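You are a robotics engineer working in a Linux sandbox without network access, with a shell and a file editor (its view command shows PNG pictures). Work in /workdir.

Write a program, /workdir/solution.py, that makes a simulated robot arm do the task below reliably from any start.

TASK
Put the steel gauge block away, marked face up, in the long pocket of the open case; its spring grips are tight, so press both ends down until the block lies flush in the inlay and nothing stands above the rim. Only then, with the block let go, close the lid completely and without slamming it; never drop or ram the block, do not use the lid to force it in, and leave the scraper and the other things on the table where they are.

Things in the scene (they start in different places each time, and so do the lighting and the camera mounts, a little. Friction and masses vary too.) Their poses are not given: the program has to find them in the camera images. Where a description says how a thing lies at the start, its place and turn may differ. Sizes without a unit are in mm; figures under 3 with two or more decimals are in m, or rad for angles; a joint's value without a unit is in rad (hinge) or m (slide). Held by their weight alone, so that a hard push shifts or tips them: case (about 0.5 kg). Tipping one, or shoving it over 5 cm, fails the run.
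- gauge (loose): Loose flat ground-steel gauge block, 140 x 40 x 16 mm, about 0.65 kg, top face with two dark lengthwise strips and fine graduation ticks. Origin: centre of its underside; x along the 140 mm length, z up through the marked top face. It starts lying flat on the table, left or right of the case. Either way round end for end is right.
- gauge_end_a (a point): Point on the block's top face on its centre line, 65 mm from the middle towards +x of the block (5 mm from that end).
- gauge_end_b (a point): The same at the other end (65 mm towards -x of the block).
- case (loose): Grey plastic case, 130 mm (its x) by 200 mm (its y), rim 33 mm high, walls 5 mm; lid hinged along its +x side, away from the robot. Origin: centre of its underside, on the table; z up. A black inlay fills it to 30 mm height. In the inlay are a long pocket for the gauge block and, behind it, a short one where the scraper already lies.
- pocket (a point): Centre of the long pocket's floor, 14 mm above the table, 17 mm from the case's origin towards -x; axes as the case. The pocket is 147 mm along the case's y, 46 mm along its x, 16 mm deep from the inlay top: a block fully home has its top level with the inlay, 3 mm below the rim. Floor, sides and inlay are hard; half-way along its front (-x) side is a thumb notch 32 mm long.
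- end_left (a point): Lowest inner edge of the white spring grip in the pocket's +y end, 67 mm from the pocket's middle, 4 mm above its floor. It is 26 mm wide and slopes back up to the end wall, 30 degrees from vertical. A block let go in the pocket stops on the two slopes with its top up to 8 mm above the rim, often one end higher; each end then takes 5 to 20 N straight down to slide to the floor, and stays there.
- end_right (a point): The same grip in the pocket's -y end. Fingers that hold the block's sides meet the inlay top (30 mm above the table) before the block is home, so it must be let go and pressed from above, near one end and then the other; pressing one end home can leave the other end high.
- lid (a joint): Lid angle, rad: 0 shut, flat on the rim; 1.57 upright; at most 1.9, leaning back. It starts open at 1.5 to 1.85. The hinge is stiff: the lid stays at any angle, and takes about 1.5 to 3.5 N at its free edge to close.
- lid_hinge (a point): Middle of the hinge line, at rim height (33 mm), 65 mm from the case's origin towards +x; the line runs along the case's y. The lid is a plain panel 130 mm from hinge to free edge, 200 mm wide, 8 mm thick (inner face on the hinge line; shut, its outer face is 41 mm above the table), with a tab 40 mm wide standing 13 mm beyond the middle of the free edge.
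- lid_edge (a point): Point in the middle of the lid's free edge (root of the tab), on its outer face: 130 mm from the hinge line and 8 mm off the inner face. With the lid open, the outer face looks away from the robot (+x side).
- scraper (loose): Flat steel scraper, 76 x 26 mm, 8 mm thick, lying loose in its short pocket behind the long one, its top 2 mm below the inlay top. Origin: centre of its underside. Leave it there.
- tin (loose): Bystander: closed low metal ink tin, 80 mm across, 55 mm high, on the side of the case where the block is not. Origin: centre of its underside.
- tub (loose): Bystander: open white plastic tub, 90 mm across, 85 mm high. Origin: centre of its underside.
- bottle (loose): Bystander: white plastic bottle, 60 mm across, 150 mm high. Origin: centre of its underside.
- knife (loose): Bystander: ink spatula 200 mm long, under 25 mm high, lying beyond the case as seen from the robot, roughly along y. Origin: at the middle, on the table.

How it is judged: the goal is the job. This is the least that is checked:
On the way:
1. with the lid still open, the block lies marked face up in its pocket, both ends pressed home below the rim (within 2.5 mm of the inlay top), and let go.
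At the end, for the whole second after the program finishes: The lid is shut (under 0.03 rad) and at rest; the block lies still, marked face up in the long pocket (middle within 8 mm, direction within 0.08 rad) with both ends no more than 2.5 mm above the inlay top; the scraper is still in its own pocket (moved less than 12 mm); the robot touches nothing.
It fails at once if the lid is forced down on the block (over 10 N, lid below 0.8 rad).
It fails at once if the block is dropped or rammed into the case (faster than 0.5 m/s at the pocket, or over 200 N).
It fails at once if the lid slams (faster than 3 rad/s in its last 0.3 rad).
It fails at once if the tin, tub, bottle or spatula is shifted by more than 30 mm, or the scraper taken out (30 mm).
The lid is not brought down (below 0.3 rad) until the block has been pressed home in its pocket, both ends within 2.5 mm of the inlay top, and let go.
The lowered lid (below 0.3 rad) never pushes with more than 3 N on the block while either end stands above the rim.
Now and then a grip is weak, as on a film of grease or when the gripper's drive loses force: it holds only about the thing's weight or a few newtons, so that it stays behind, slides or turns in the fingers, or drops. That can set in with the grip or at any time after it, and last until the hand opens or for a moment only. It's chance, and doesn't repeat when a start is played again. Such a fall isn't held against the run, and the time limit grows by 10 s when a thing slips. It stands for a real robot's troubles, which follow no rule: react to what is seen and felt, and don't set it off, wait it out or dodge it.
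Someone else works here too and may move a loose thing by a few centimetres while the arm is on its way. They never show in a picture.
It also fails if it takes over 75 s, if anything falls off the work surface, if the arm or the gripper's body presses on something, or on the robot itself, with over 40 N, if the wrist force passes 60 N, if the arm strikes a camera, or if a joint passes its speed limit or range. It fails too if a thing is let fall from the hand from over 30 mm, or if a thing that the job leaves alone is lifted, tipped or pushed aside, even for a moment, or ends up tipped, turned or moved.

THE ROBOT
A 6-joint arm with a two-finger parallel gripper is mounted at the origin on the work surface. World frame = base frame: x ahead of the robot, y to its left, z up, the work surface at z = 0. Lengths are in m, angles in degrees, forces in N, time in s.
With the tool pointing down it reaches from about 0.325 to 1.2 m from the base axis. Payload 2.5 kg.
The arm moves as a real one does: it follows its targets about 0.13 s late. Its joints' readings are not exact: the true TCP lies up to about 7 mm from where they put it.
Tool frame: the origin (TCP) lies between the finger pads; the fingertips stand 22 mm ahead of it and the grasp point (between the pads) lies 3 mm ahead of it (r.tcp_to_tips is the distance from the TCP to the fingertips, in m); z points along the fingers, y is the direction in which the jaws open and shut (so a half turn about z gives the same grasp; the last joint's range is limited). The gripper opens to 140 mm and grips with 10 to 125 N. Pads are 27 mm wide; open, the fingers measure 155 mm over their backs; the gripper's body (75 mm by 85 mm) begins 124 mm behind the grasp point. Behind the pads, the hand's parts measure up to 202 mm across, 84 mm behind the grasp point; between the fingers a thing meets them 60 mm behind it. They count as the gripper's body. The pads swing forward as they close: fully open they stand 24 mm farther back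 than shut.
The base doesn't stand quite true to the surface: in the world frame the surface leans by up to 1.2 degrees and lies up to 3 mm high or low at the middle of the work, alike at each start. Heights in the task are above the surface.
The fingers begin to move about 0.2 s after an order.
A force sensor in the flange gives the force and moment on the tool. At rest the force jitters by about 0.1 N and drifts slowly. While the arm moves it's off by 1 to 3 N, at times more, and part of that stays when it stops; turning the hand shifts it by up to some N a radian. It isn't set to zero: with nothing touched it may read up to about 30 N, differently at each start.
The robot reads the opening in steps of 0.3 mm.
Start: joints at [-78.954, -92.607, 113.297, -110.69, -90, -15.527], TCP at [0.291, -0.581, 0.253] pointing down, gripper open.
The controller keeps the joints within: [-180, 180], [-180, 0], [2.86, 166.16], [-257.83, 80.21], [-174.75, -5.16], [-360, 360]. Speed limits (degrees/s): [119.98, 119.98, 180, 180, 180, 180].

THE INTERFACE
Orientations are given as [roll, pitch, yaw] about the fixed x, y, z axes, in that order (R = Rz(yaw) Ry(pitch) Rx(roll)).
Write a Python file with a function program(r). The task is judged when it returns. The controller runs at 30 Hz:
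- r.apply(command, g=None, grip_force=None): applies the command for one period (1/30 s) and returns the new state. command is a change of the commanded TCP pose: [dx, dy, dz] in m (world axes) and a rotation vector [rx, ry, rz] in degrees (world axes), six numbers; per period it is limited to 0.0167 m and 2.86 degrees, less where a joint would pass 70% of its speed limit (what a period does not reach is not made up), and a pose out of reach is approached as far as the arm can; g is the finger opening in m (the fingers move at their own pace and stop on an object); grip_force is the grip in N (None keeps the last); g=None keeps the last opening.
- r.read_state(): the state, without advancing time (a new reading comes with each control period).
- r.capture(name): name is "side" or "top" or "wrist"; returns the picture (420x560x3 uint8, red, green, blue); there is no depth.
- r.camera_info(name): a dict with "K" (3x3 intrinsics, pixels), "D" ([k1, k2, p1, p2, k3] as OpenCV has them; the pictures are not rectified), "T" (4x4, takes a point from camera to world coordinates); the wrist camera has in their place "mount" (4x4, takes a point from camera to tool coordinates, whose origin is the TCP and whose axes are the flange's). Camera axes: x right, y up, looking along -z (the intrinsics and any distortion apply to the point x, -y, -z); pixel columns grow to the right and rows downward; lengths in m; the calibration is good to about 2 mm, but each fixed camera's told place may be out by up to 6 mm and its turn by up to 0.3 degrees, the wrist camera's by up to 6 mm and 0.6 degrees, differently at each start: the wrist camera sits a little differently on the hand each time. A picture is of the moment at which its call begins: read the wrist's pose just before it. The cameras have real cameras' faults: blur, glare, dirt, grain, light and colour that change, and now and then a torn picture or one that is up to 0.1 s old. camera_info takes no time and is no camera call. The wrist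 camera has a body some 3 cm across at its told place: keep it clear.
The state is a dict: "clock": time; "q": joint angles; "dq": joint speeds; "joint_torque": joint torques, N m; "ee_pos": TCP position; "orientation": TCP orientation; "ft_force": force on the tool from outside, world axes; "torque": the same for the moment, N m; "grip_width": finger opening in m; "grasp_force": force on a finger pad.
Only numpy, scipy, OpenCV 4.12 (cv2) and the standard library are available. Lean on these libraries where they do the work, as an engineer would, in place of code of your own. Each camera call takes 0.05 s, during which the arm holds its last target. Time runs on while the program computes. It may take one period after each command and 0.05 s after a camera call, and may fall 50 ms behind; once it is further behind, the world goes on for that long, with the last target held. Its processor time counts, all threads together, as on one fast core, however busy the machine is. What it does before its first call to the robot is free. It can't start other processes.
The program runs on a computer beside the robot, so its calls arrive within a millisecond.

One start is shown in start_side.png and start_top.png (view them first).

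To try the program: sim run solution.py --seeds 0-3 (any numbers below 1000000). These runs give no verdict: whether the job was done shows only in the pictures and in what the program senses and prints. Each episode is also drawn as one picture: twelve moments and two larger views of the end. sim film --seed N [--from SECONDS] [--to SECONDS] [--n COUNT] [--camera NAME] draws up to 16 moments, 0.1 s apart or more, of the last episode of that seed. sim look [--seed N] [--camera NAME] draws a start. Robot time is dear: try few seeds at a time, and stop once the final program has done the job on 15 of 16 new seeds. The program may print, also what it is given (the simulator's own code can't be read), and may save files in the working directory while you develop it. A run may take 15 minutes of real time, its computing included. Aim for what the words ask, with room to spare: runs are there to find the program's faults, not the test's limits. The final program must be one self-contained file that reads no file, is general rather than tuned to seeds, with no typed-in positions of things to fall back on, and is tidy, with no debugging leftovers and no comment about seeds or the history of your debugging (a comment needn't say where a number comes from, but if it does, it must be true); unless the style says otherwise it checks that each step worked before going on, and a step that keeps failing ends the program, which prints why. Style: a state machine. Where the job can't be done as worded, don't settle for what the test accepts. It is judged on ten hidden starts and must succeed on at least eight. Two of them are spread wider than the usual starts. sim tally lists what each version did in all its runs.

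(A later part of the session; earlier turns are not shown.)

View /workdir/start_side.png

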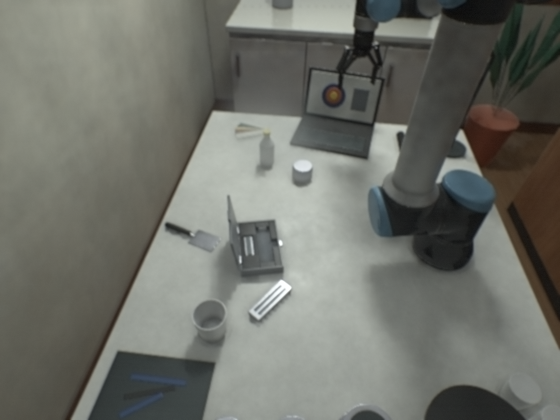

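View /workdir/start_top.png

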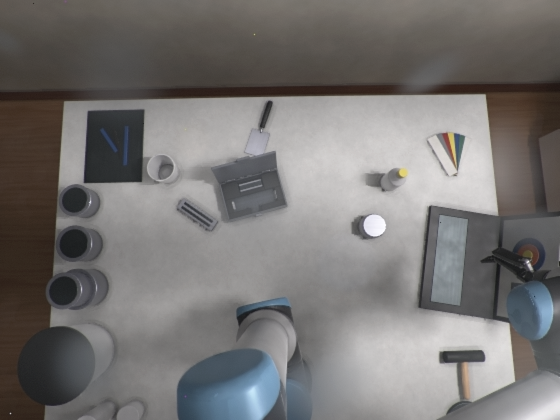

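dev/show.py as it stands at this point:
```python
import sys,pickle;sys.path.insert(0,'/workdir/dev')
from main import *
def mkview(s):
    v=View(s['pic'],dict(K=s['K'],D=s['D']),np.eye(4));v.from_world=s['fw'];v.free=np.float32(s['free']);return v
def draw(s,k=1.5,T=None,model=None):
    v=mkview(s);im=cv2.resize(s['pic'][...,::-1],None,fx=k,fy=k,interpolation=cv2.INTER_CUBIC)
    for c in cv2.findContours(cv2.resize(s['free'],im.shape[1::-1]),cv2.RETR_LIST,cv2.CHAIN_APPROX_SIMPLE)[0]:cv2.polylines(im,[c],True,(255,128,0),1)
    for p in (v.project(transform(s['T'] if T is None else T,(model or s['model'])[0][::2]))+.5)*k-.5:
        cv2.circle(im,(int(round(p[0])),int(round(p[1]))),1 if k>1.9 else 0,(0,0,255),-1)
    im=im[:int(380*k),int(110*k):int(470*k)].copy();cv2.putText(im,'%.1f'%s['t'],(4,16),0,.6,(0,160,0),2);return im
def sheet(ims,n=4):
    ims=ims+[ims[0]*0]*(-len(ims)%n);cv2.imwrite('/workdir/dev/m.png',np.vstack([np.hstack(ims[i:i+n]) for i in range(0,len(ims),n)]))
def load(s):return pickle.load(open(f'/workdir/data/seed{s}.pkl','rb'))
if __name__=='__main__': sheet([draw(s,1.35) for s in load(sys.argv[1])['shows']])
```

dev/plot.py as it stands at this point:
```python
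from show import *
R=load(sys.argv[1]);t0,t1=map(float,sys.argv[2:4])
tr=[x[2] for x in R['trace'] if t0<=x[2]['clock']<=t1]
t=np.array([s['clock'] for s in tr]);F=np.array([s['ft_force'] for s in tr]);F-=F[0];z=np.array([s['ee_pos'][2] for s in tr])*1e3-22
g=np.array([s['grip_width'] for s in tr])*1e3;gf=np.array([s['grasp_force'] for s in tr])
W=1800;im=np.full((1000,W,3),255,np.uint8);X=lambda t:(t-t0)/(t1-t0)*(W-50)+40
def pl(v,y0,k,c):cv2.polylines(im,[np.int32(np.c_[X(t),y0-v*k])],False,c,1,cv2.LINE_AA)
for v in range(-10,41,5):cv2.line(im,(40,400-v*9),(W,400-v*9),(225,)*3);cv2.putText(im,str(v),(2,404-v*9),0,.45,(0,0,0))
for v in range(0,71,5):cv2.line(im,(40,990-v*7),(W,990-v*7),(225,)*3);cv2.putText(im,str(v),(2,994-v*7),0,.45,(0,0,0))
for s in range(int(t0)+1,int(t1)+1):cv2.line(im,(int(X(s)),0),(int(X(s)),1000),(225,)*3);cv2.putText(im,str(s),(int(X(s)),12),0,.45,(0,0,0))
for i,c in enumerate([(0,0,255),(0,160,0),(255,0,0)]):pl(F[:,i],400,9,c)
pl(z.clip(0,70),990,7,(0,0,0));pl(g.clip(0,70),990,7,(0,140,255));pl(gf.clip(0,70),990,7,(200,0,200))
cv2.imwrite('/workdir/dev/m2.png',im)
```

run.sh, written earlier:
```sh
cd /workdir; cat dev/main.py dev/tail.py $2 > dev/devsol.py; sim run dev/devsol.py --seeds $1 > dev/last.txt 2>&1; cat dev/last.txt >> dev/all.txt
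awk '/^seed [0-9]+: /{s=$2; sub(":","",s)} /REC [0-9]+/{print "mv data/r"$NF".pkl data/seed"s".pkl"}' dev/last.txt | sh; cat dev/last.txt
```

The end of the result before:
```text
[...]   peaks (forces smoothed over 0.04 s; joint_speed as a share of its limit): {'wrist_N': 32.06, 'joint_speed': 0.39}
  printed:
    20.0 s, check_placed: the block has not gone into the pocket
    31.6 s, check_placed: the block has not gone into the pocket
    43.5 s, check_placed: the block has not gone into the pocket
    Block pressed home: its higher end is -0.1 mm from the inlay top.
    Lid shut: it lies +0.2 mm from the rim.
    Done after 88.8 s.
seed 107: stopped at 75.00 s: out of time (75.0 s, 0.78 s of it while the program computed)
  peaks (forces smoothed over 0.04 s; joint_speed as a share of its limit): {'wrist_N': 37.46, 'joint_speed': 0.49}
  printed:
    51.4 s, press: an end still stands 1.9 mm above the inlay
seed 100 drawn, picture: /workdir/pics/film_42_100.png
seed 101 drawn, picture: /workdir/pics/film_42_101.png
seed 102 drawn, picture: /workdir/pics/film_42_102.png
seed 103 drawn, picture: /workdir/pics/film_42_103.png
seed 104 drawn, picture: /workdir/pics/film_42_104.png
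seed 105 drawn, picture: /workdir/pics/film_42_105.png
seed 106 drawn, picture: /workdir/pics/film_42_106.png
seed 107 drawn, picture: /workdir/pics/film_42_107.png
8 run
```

```bash
cd /workdir; cat > dev/lim.py <<'E'
_st=Arm.step
def _step(self,g):
    if self.state['clock']>LIM: raise RuntimeError('dev time limit')
    _st(self,g)
Arm.step=_step
E
(cat dev/lim.py; echo LIM=33) > dev/i.py; bash dev/run.sh 106 dev/i.py | grep -vE "grip shift|^ +[0-9.]+\]|File|\^|~"; (cat dev/lim.py; echo LIM=52) > dev/i.py; bash dev/run.sh 107 dev/i.py | grep -vE "grip shift|^ +[0-9.]+\]|File|\^|~"; python3 dev/show.py 106; python3 dev/plot.py 107 16 52
```

View /workdir/dev/m.png

View /workdir/dev/m2.png

```text
seed 106: ran (34.32 s, 0.63 s of it while the program computed)
  peaks (forces smoothed over 0.04 s; joint_speed as a share of its limit): {'wrist_N': 31.92, 'joint_speed': 0.39}
  printed:
    0.2 survey top [512.0 44.0 0.0 | 0.00 0.00 12.00] s=0.65 [551.0 -207.0 16.0 | 0.00 0.00 72.00] s=0.81
    2.7 fingers [0.0 0.7 0.0 | 0.00 0.00 0.00] s=0.77 [0.4 0.8 0.2 | -0.07 0.02 0.16] s=0.97
    4.1 case [516.0 44.0 0.0 | 0.00 0.00 12.00] s=0.78 [516.2 43.5 3.1 | -0.05 -0.04 12.76] s=0.77 change [4.0 -1.4 3.1 | -0.05 -0.04 0.76]
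    5.4 case [514.2 43.5 3.1 | 0.00 0.00 12.76] s=0.65 [515.2 43.1 2.5 | -0.27 -0.08 12.81] s=0.81 change [-1.0 -0.1 -0.6 | -0.22 -0.04 0.05]
    7.3 spot [553.5 -209.5 18.5 | 0.00 0.00 72.00] s=0.89 [553.8 -210.5 18.7 | -0.08 0.43 71.84] s=0.99
    7.3 ends [[-54.6, -315.9, 15.3], [17.4, -195.9, 14.8]]
    8.6 approach [553.0 -209.9 18.2 | -0.43 0.64 71.77] s=0.98
    9.7 approach [552.5 -209.5 18.5 | -1.66 1.24 71.83] s=0.97
    11.9 gap 0.039005 0.010333333333333276 16.371325850486755 [0.3 0.2 1.9]
    13.4 hold [552.3 -209.2 64.1 | -0.04 -0.20 -108.28] s=0.96 shift [-0.3 -0.0 -2.0 | 0.02 -0.22 -0.11] 60.09124517440796
    13.4 carry [552.6 -209.8 76.8 | -180.00 0.00 -108.17] s=0.00 [494.1 -54.0 76.8 | 180.00 0.00 -77.09] s=0.00 [474.2 33.8 78.7 | -179.94 -0.05 -77.09] s=0.00
    15.7 hold [498.2 39.3 67.1 | 0.02 -0.38 -77.35] s=0.79 shift [0.4 0.1 1.0 | -0.01 -0.14 -0.16] 60.08477210998535
    15.8 case [515.2 43.1 2.5 | 0.00 0.00 12.81] s=0.44 [515.2 43.3 2.4 | -0.09 -0.03 12.84] s=0.70 change [-0.0 0.2 -0.1 | 0.18 0.05 0.03]
    15.8 stayed [515.2 43.2 2.4 | -0.34 -0.10 12.84] s=0.72
    18.8 placed top 0.03899613121890211
    20.3 placed [498.5 39.2 41.6 | -0.01 -1.43 -77.19] s=0.86
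    20.4 case [515.2 43.2 2.4 | 0.00 0.00 12.84] s=0.45 [515.4 43.0 2.3 | -0.09 -0.03 12.73] s=0.78 change [0.1 -0.2 -0.1 | 0.24 0.07 -0.11]
    20.4 stayed [515.4 43.0 2.4 | -0.39 -0.12 12.76] s=0.80
    20.4 ends [[-17.3, 69.8, 38.0], [-17.2, -70.2, 40.5]]
    25.9 touch -52 30 29.22
    31.6 touch 52 30 29.14
    Traceback (most recent call last):
    RuntimeError: dev time limit
    
    REC 24414956
seed 106 drawn, picture: /workdir/pics/film_43_106.png
1 run
seed 107: ran (53.32 s, 0.73 s of it while the program computed)
  peaks (forces smoothed over 0.04 s; joint_speed as a share of its limit): {'wrist_N': 31.33, 'joint_speed': 0.5}
  printed:
    0.1 survey top [536.0 -44.0 0.0 | 0.00 0.00 6.00] s=0.70 [446.0 -210.0 16.0 | 0.00 0.00 156.00] s=0.81
    2.5 fingers [1.4 2.1 0.0 | 0.00 0.00 0.00] s=0.63 [0.6 1.7 4.0 | -0.04 -0.02 -0.08] s=0.78
    3.9 case [540.0 -44.0 0.0 | 0.00 0.00 8.00] s=0.85 [539.2 -44.5 2.9 | -0.05 -0.01 7.72] s=0.88 change [3.2 -0.9 2.9 | -0.05 -0.01 1.72]
    5.1 case [537.2 -44.5 2.9 | 0.00 0.00 7.72] s=0.73 [538.1 -43.9 1.6 | -0.13 -0.07 7.68] s=0.90 change [-1.1 0.7 -1.3 | -0.08 -0.06 -0.04]
    7.2 spot [448.5 -210.0 17.6 | 0.00 0.00 156.00] s=0.89 [448.9 -209.0 18.5 | -1.03 -0.48 157.53] s=0.99
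    7.2 ends [[-49.9, -186.8, 16.0], [-171.0, -116.5, 17.5]]
    8.5 approach [448.0 -208.8 18.0 | -0.01 -0.48 157.55] s=0.99
    9.6 approach [447.4 -208.8 18.7 | -0.20 0.13 157.56] s=0.98
    11.8 gap 0.039005 0.010333333333333273 15.968888998031616 [-0.3 -0.4  3.5]
    13.3 hold [447.0 -208.3 64.4 | 0.03 0.02 -22.38] s=0.98 shift [-0.2 0.1 -0.7 | 0.01 -0.03 0.06] 60.01869982394169
    13.4 carry [447.5 -208.8 75.9 | 180.00 0.00 -22.44] s=0.00 [524.3 -257.7 75.9 | 180.00 0.00 -82.37] s=0.00 [496.3 -49.6 76.6 | -179.94 -0.09 -82.37] s=0.00
    16.3 hold [520.7 -46.0 65.1 | 0.01 -0.18 -82.26] s=0.98 shift [0.1 0.0 -0.0 | -0.01 -0.08 0.05] 60.02178796330213
    16.5 case [538.1 -43.9 1.6 | 0.00 0.00 7.68] s=0.45 [537.9 -43.9 1.4 | -0.08 -0.04 7.73] s=0.85 change [-0.2 0.1 -0.2 | 0.04 0.03 0.05]
    16.5 stayed [537.9 -43.9 1.4 | -0.19 -0.10 7.73] s=0.86
    19.3 placed top 0.04017652377933464
    20.8 placed [520.7 -46.4 39.3 | 0.75 -1.22 -82.39] s=0.99
    20.9 case [537.9 -45.9 1.4 | 0.00 0.00 7.73] s=0.49 [538.3 -44.2 1.3 | -0.08 -0.03 7.72] s=0.88 change [0.3 -0.3 -0.1 | 0.11 0.07 -0.01]
    20.9 stayed [538.3 -44.2 1.4 | -0.23 -0.11 7.71] s=0.89
    20.9 ends [[-17.5, 70.0, 36.8], [-17.8, -70.0, 39.2]]
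    26.3 touch -52 30 30.12
    32.0 touch 52 30 29.94
    34.2 touch 88 None 33.13
    37.3 touch -88 None 32.91
    40.5 touch -52 30 29.69
    44.2 touch 52 30 29.91
    44.2 proud [-0.27, -0.17]
    Block pressed home: its higher end is -0.2 mm from the inlay top.
    45.8 case [540.3 -46.2 1.4 | 0.00 0.00 7.71] s=0.70 [540.7 -45.3 1.4 | -0.01 -0.01 7.84] s=0.85 change [2.2 -1.4 0.1 | 0.22 0.11 0.13]
    45.8 stayed [540.7 -45.3 1.5 | -0.23 -0.11 7.85] s=0.85
    Traceback (most recent call last):
    RuntimeError: dev time limit
    
    REC 24467850
seed 107 drawn, picture: /workdir/pics/film_44_107.png
1 run
```

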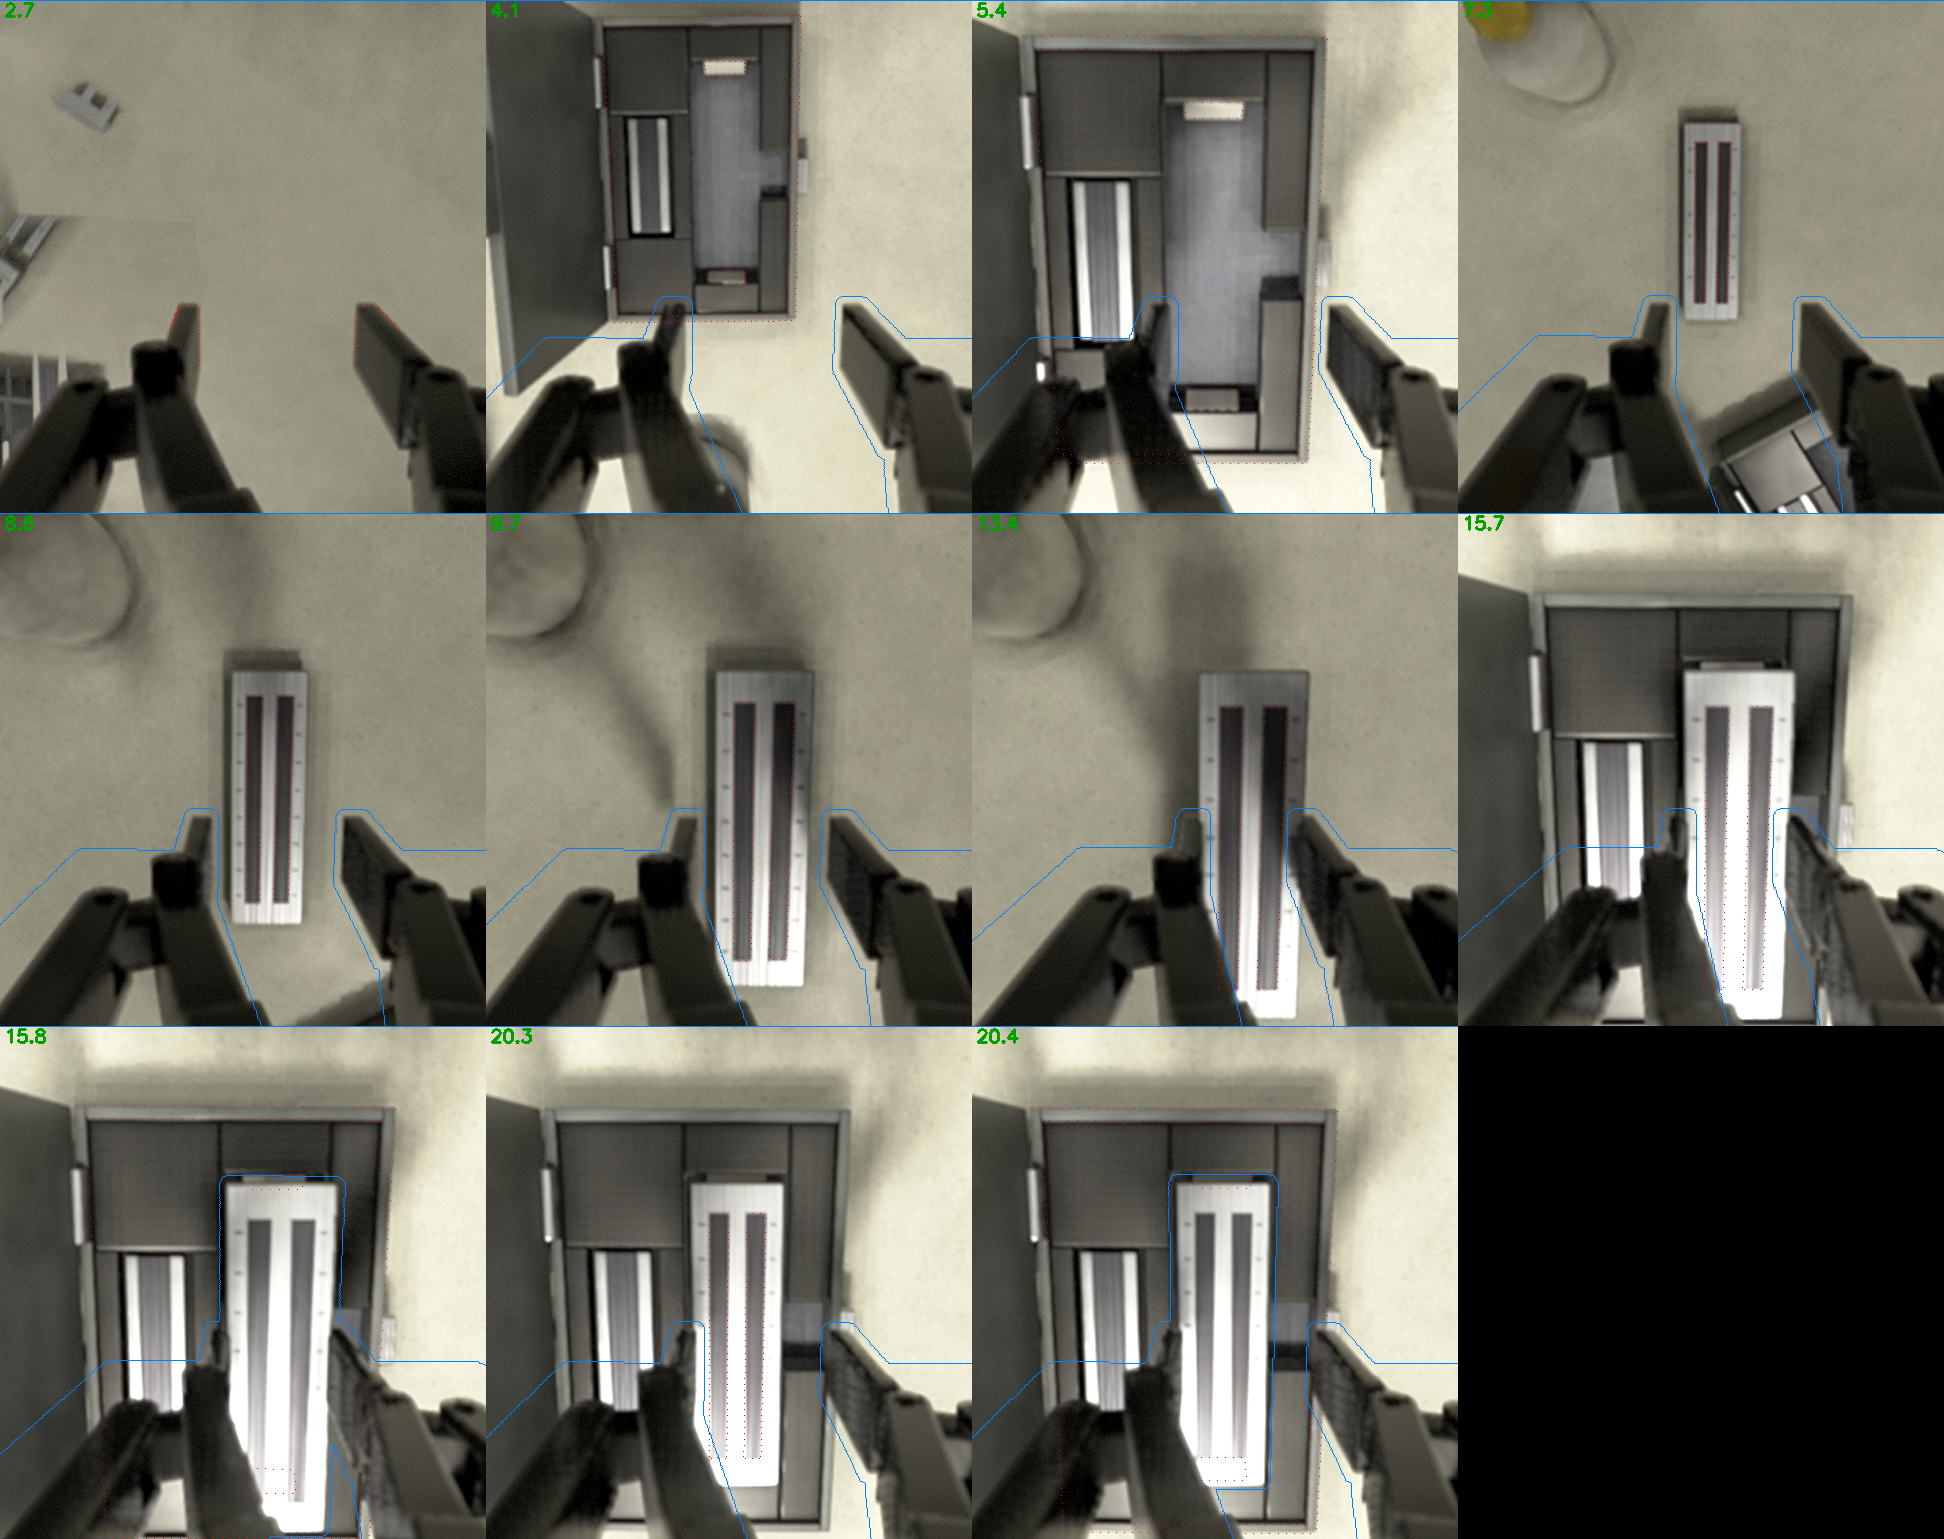

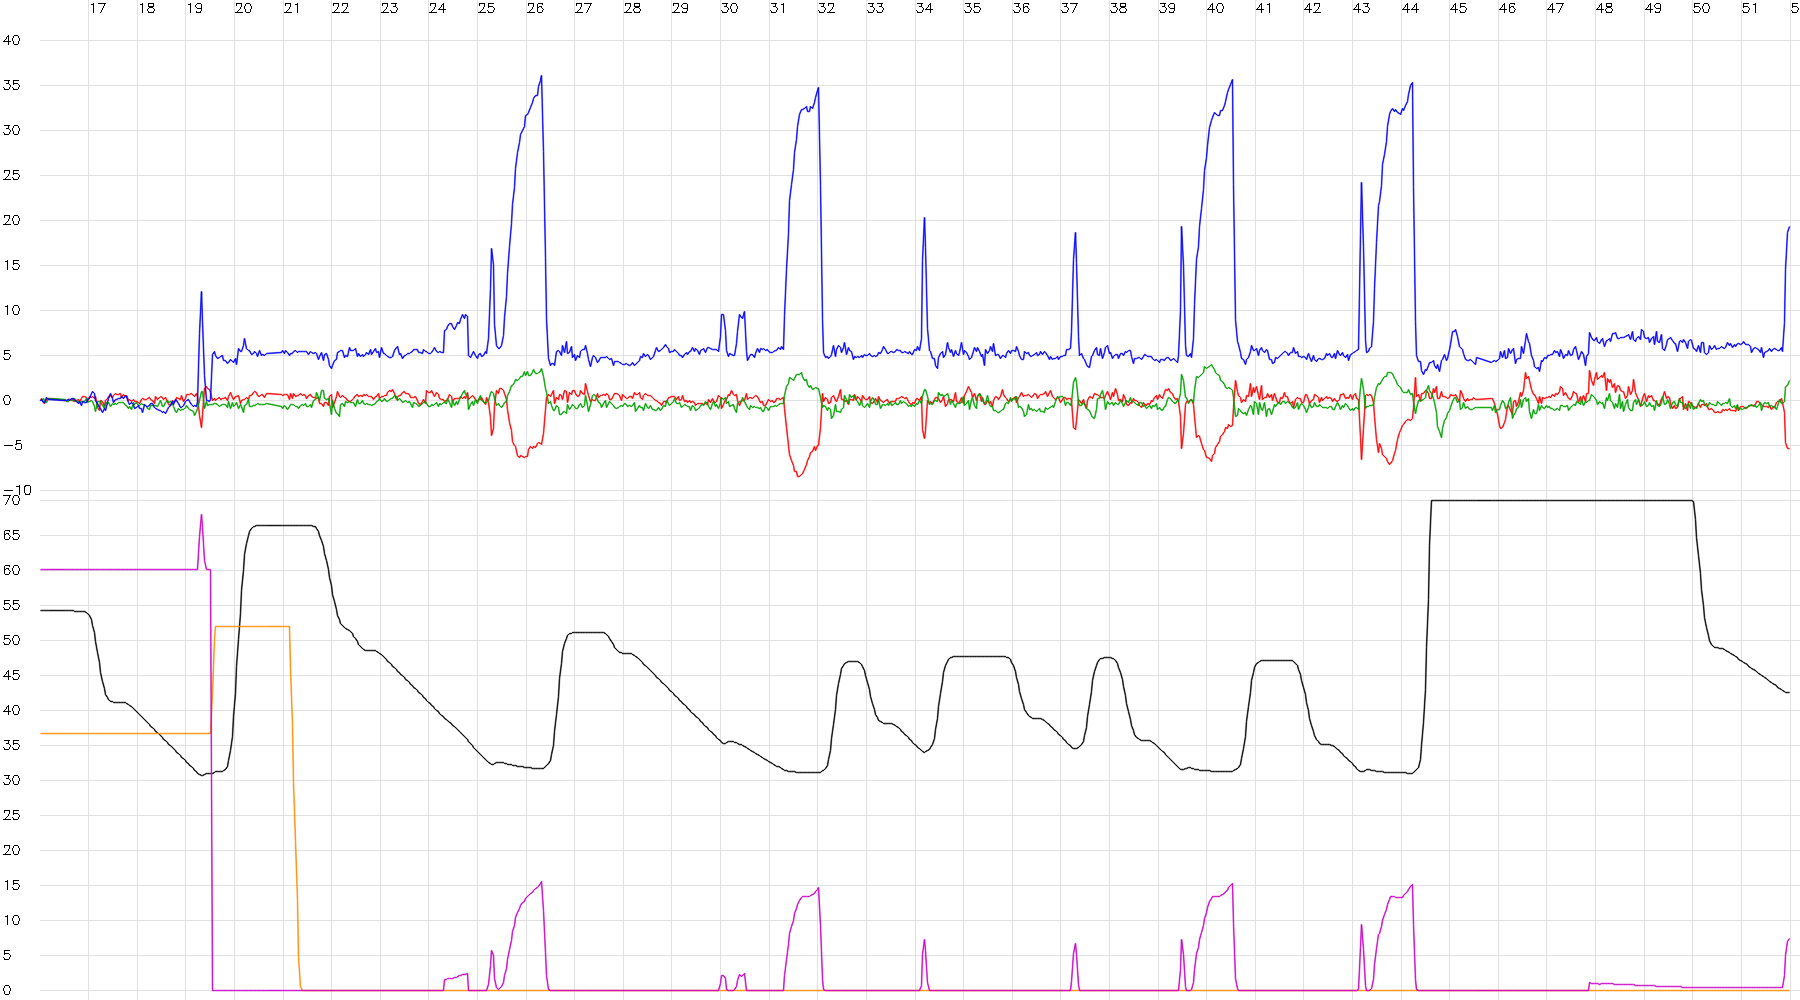

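```bash
cd /workdir/dev; python3 -c "
from show import *
S=load(107)['shows'];s=S[0];im=draw(s,4)[800:1300,300:1300];a=cv2.imread('../pics/film_42_106.png');b=cv2.imread('../pics/film_42_107.png')
top=np.hstack([a,b]);top=cv2.resize(top,None,fx=.8,fy=.8);cv2.imwrite('m.png',np.vstack([top,np.pad(im,((0,0),(0,top.shape[1]-im.shape[1]),(0,0)))]))"
```

View /workdir/dev/m.png

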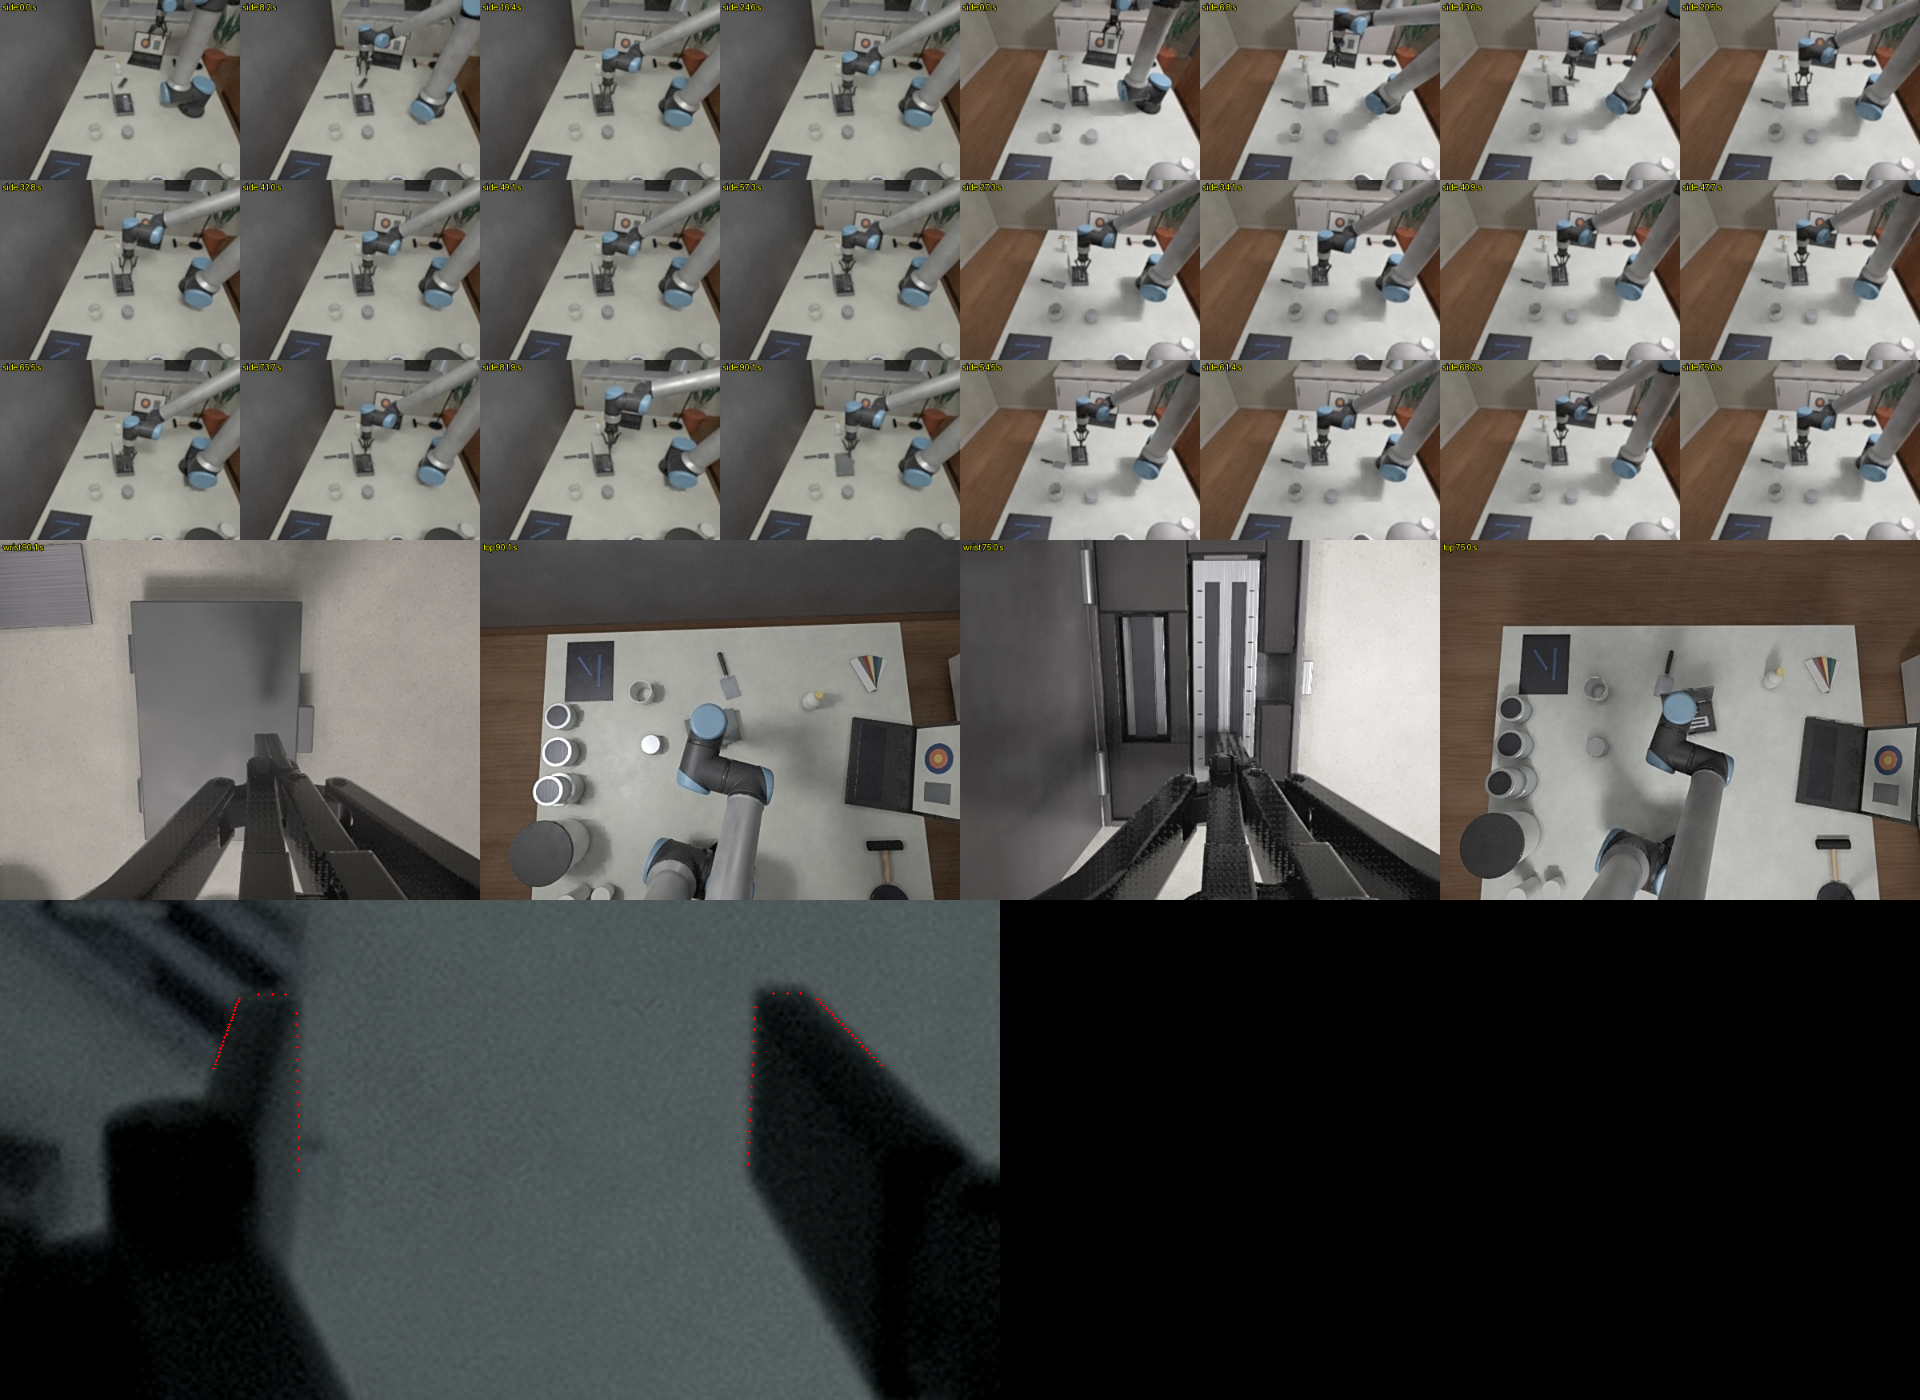

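```bash
cd /workdir/dev; cat > t9.py <<'E'
from show import *
rng=np.random.default_rng(0)
S=load(106)['shows']
for s in S:
    if abs(s['t']-15.7)<.06 or abs(s['t']-20.3)<.06:
        for gain in (1,1.15,1.35,1.7):
            for n in range(2):
                v=mkview(dict(s,pic=np.clip(s['pic']*gain+rng.normal(0,2,s['pic'].shape),0,255)))
                T=pose(*s['T'][:3,3],yaw_of(s['T']));o=''
                for p in (.3,3):
                    m=v.fit(BLOCK,T,spread(3,2,1.5,.3,p,1),(7,4,3,2));d=between(T,m.pose);o+='  %s %.1f s=%.2f'%((d[:3]*1e3).round(1),d[4]/DEG,m.score)
                print('%.1f'%s['t'],gain,o)
# a truly pitched block: start from a prior that is wrong by some degrees
for k,t in((106,13.4),(107,16.3)):
  s=min(load(k)['shows'],key=lambda s:abs(s['t']-t));v=mkview(s)
  for e in (-15,-8,-4,4,8,15):
    T=s['T']@offset([0,0,0,0,e*DEG,0]);o=''
    for p in (.3,3):
        m=v.fit(BLOCK,T,spread(3,2,1.5,.3,p,1),(7,4,3,2));d=between(s['T'],m.pose);o+='  %s %.1f s=%.2f'%((d[:3]*1e3).round(1),d[4]/DEG,m.score)
    print(k,e,o)
E
python3 t9.py
```

```text
15.7 1   [ 0.  -0.  -0.1] -0.2 s=0.78  [0.2 0.2 1.7] -1.9 s=0.81
15.7 1   [-0.  -0.  -0.2] -0.2 s=0.78  [0.2 0.2 1.8] -1.9 s=0.81
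15.7 1.15   [-0.1  0.1 -0.9] -0.2 s=0.67  [0.1 0.3 1. ] -2.0 s=0.69
15.7 1.15   [-0.1  0.1 -0.9] -0.2 s=0.67  [0.1 0.3 1. ] -2.0 s=0.70
15.7 1.35   [-0.1  0.1  0.7] -0.0 s=0.58  [0.1 0.1 0.3] -2.6 s=0.58
15.7 1.35   [-0.1  0.1  0.7] -0.0 s=0.57  [0.1 0.1 0.3] -2.6 s=0.58
15.7 1.7   [-0.3  0.1 -0.1] -0.0 s=0.46  [-0.3  0.  -0.1] -0.5 s=0.46
15.7 1.7   [-0.3  0.1 -0.1] -0.0 s=0.46  [-0.3  0.  -0.1] -0.6 s=0.46
20.3 1   [-0.2 -0.  -1.5] -0.1 s=0.85  [-0. -0. -0.] -1.4 s=0.86
20.3 1   [-0.2 -0.  -1.5] -0.1 s=0.85  [-0. -0. -0.] -1.4 s=0.86
20.3 1.15   [-0.1  0.  -1. ] -0.1 s=0.74  [ 0.   0.  -0.2] -1.4 s=0.75
20.3 1.15   [-0.1 -0.  -1. ] -0.1 s=0.74  [ 0.   0.  -0.2] -1.4 s=0.75
20.3 1.35   [-0.1 -0.  -0. ] -0.0 s=0.67  [ 0.1 -0.  -0.3] -2.2 s=0.68
20.3 1.35   [-0.1 -0.  -0. ] -0.0 s=0.67  [ 0.1 -0.  -0.2] -2.2 s=0.68
20.3 1.7   [-0.3 -0.  -0.4] -0.0 s=0.57  [-0.3 -0.  -0.5] -0.3 s=0.57
20.3 1.7   [-0.3 -0.  -0.4] -0.0 s=0.57  [-0.3 -0.  -0.4] -0.3 s=0.57
106 -15   [ 3. -0.  0.] -14.8 s=0.77  [ 0.8 -0.   0.1] -6.2 s=0.87
106 -8   [ 1.1 -0.   0. ] -7.9 s=0.86  [0.4 0.  0.4] -3.9 s=0.90
106 -4   [0.4 0.  0.3] -4.0 s=0.90  [0.1 0.1 0.8] -1.1 s=0.98
106 4   [-0.2  0.1  0.9] 3.9 s=0.89  [0.  0.  0.4] -0.6 s=0.97
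106 8   [-0.1  0.1  1.2] 7.9 s=0.84  [-0.   0.   0.1] -0.3 s=0.97
106 15   [0.8 0.1 0.6] 14.9 s=0.76  [-0.2  0.1  1.1] 5.6 s=0.87
107 -15   [ 3.  -0.1 -0.9] -14.9 s=0.80  [ 0.8 -0.  -0.1] -6.2 s=0.89
107 -8   [ 1.2 -0.  -0.3] -7.9 s=0.88  [ 0.4 -0.   0.1] -3.5 s=0.91
107 -4   [ 0.5 -0.   0.1] -3.9 s=0.91  [0.1 0.1 0.8] -0.6 s=0.99
107 4   [-0.1  0.1  0.7] 3.9 s=0.90  [0.  0.  0.3] -0.2 s=0.98
107 8   [0.  0.1 0.8] 7.9 s=0.86  [-0.  0.  0.] 0.1 s=0.98
107 15   [0.9 0.1 0.7] 14.9 s=0.78  [-0.1  0.1  0.8] 5.7 s=0.89
```

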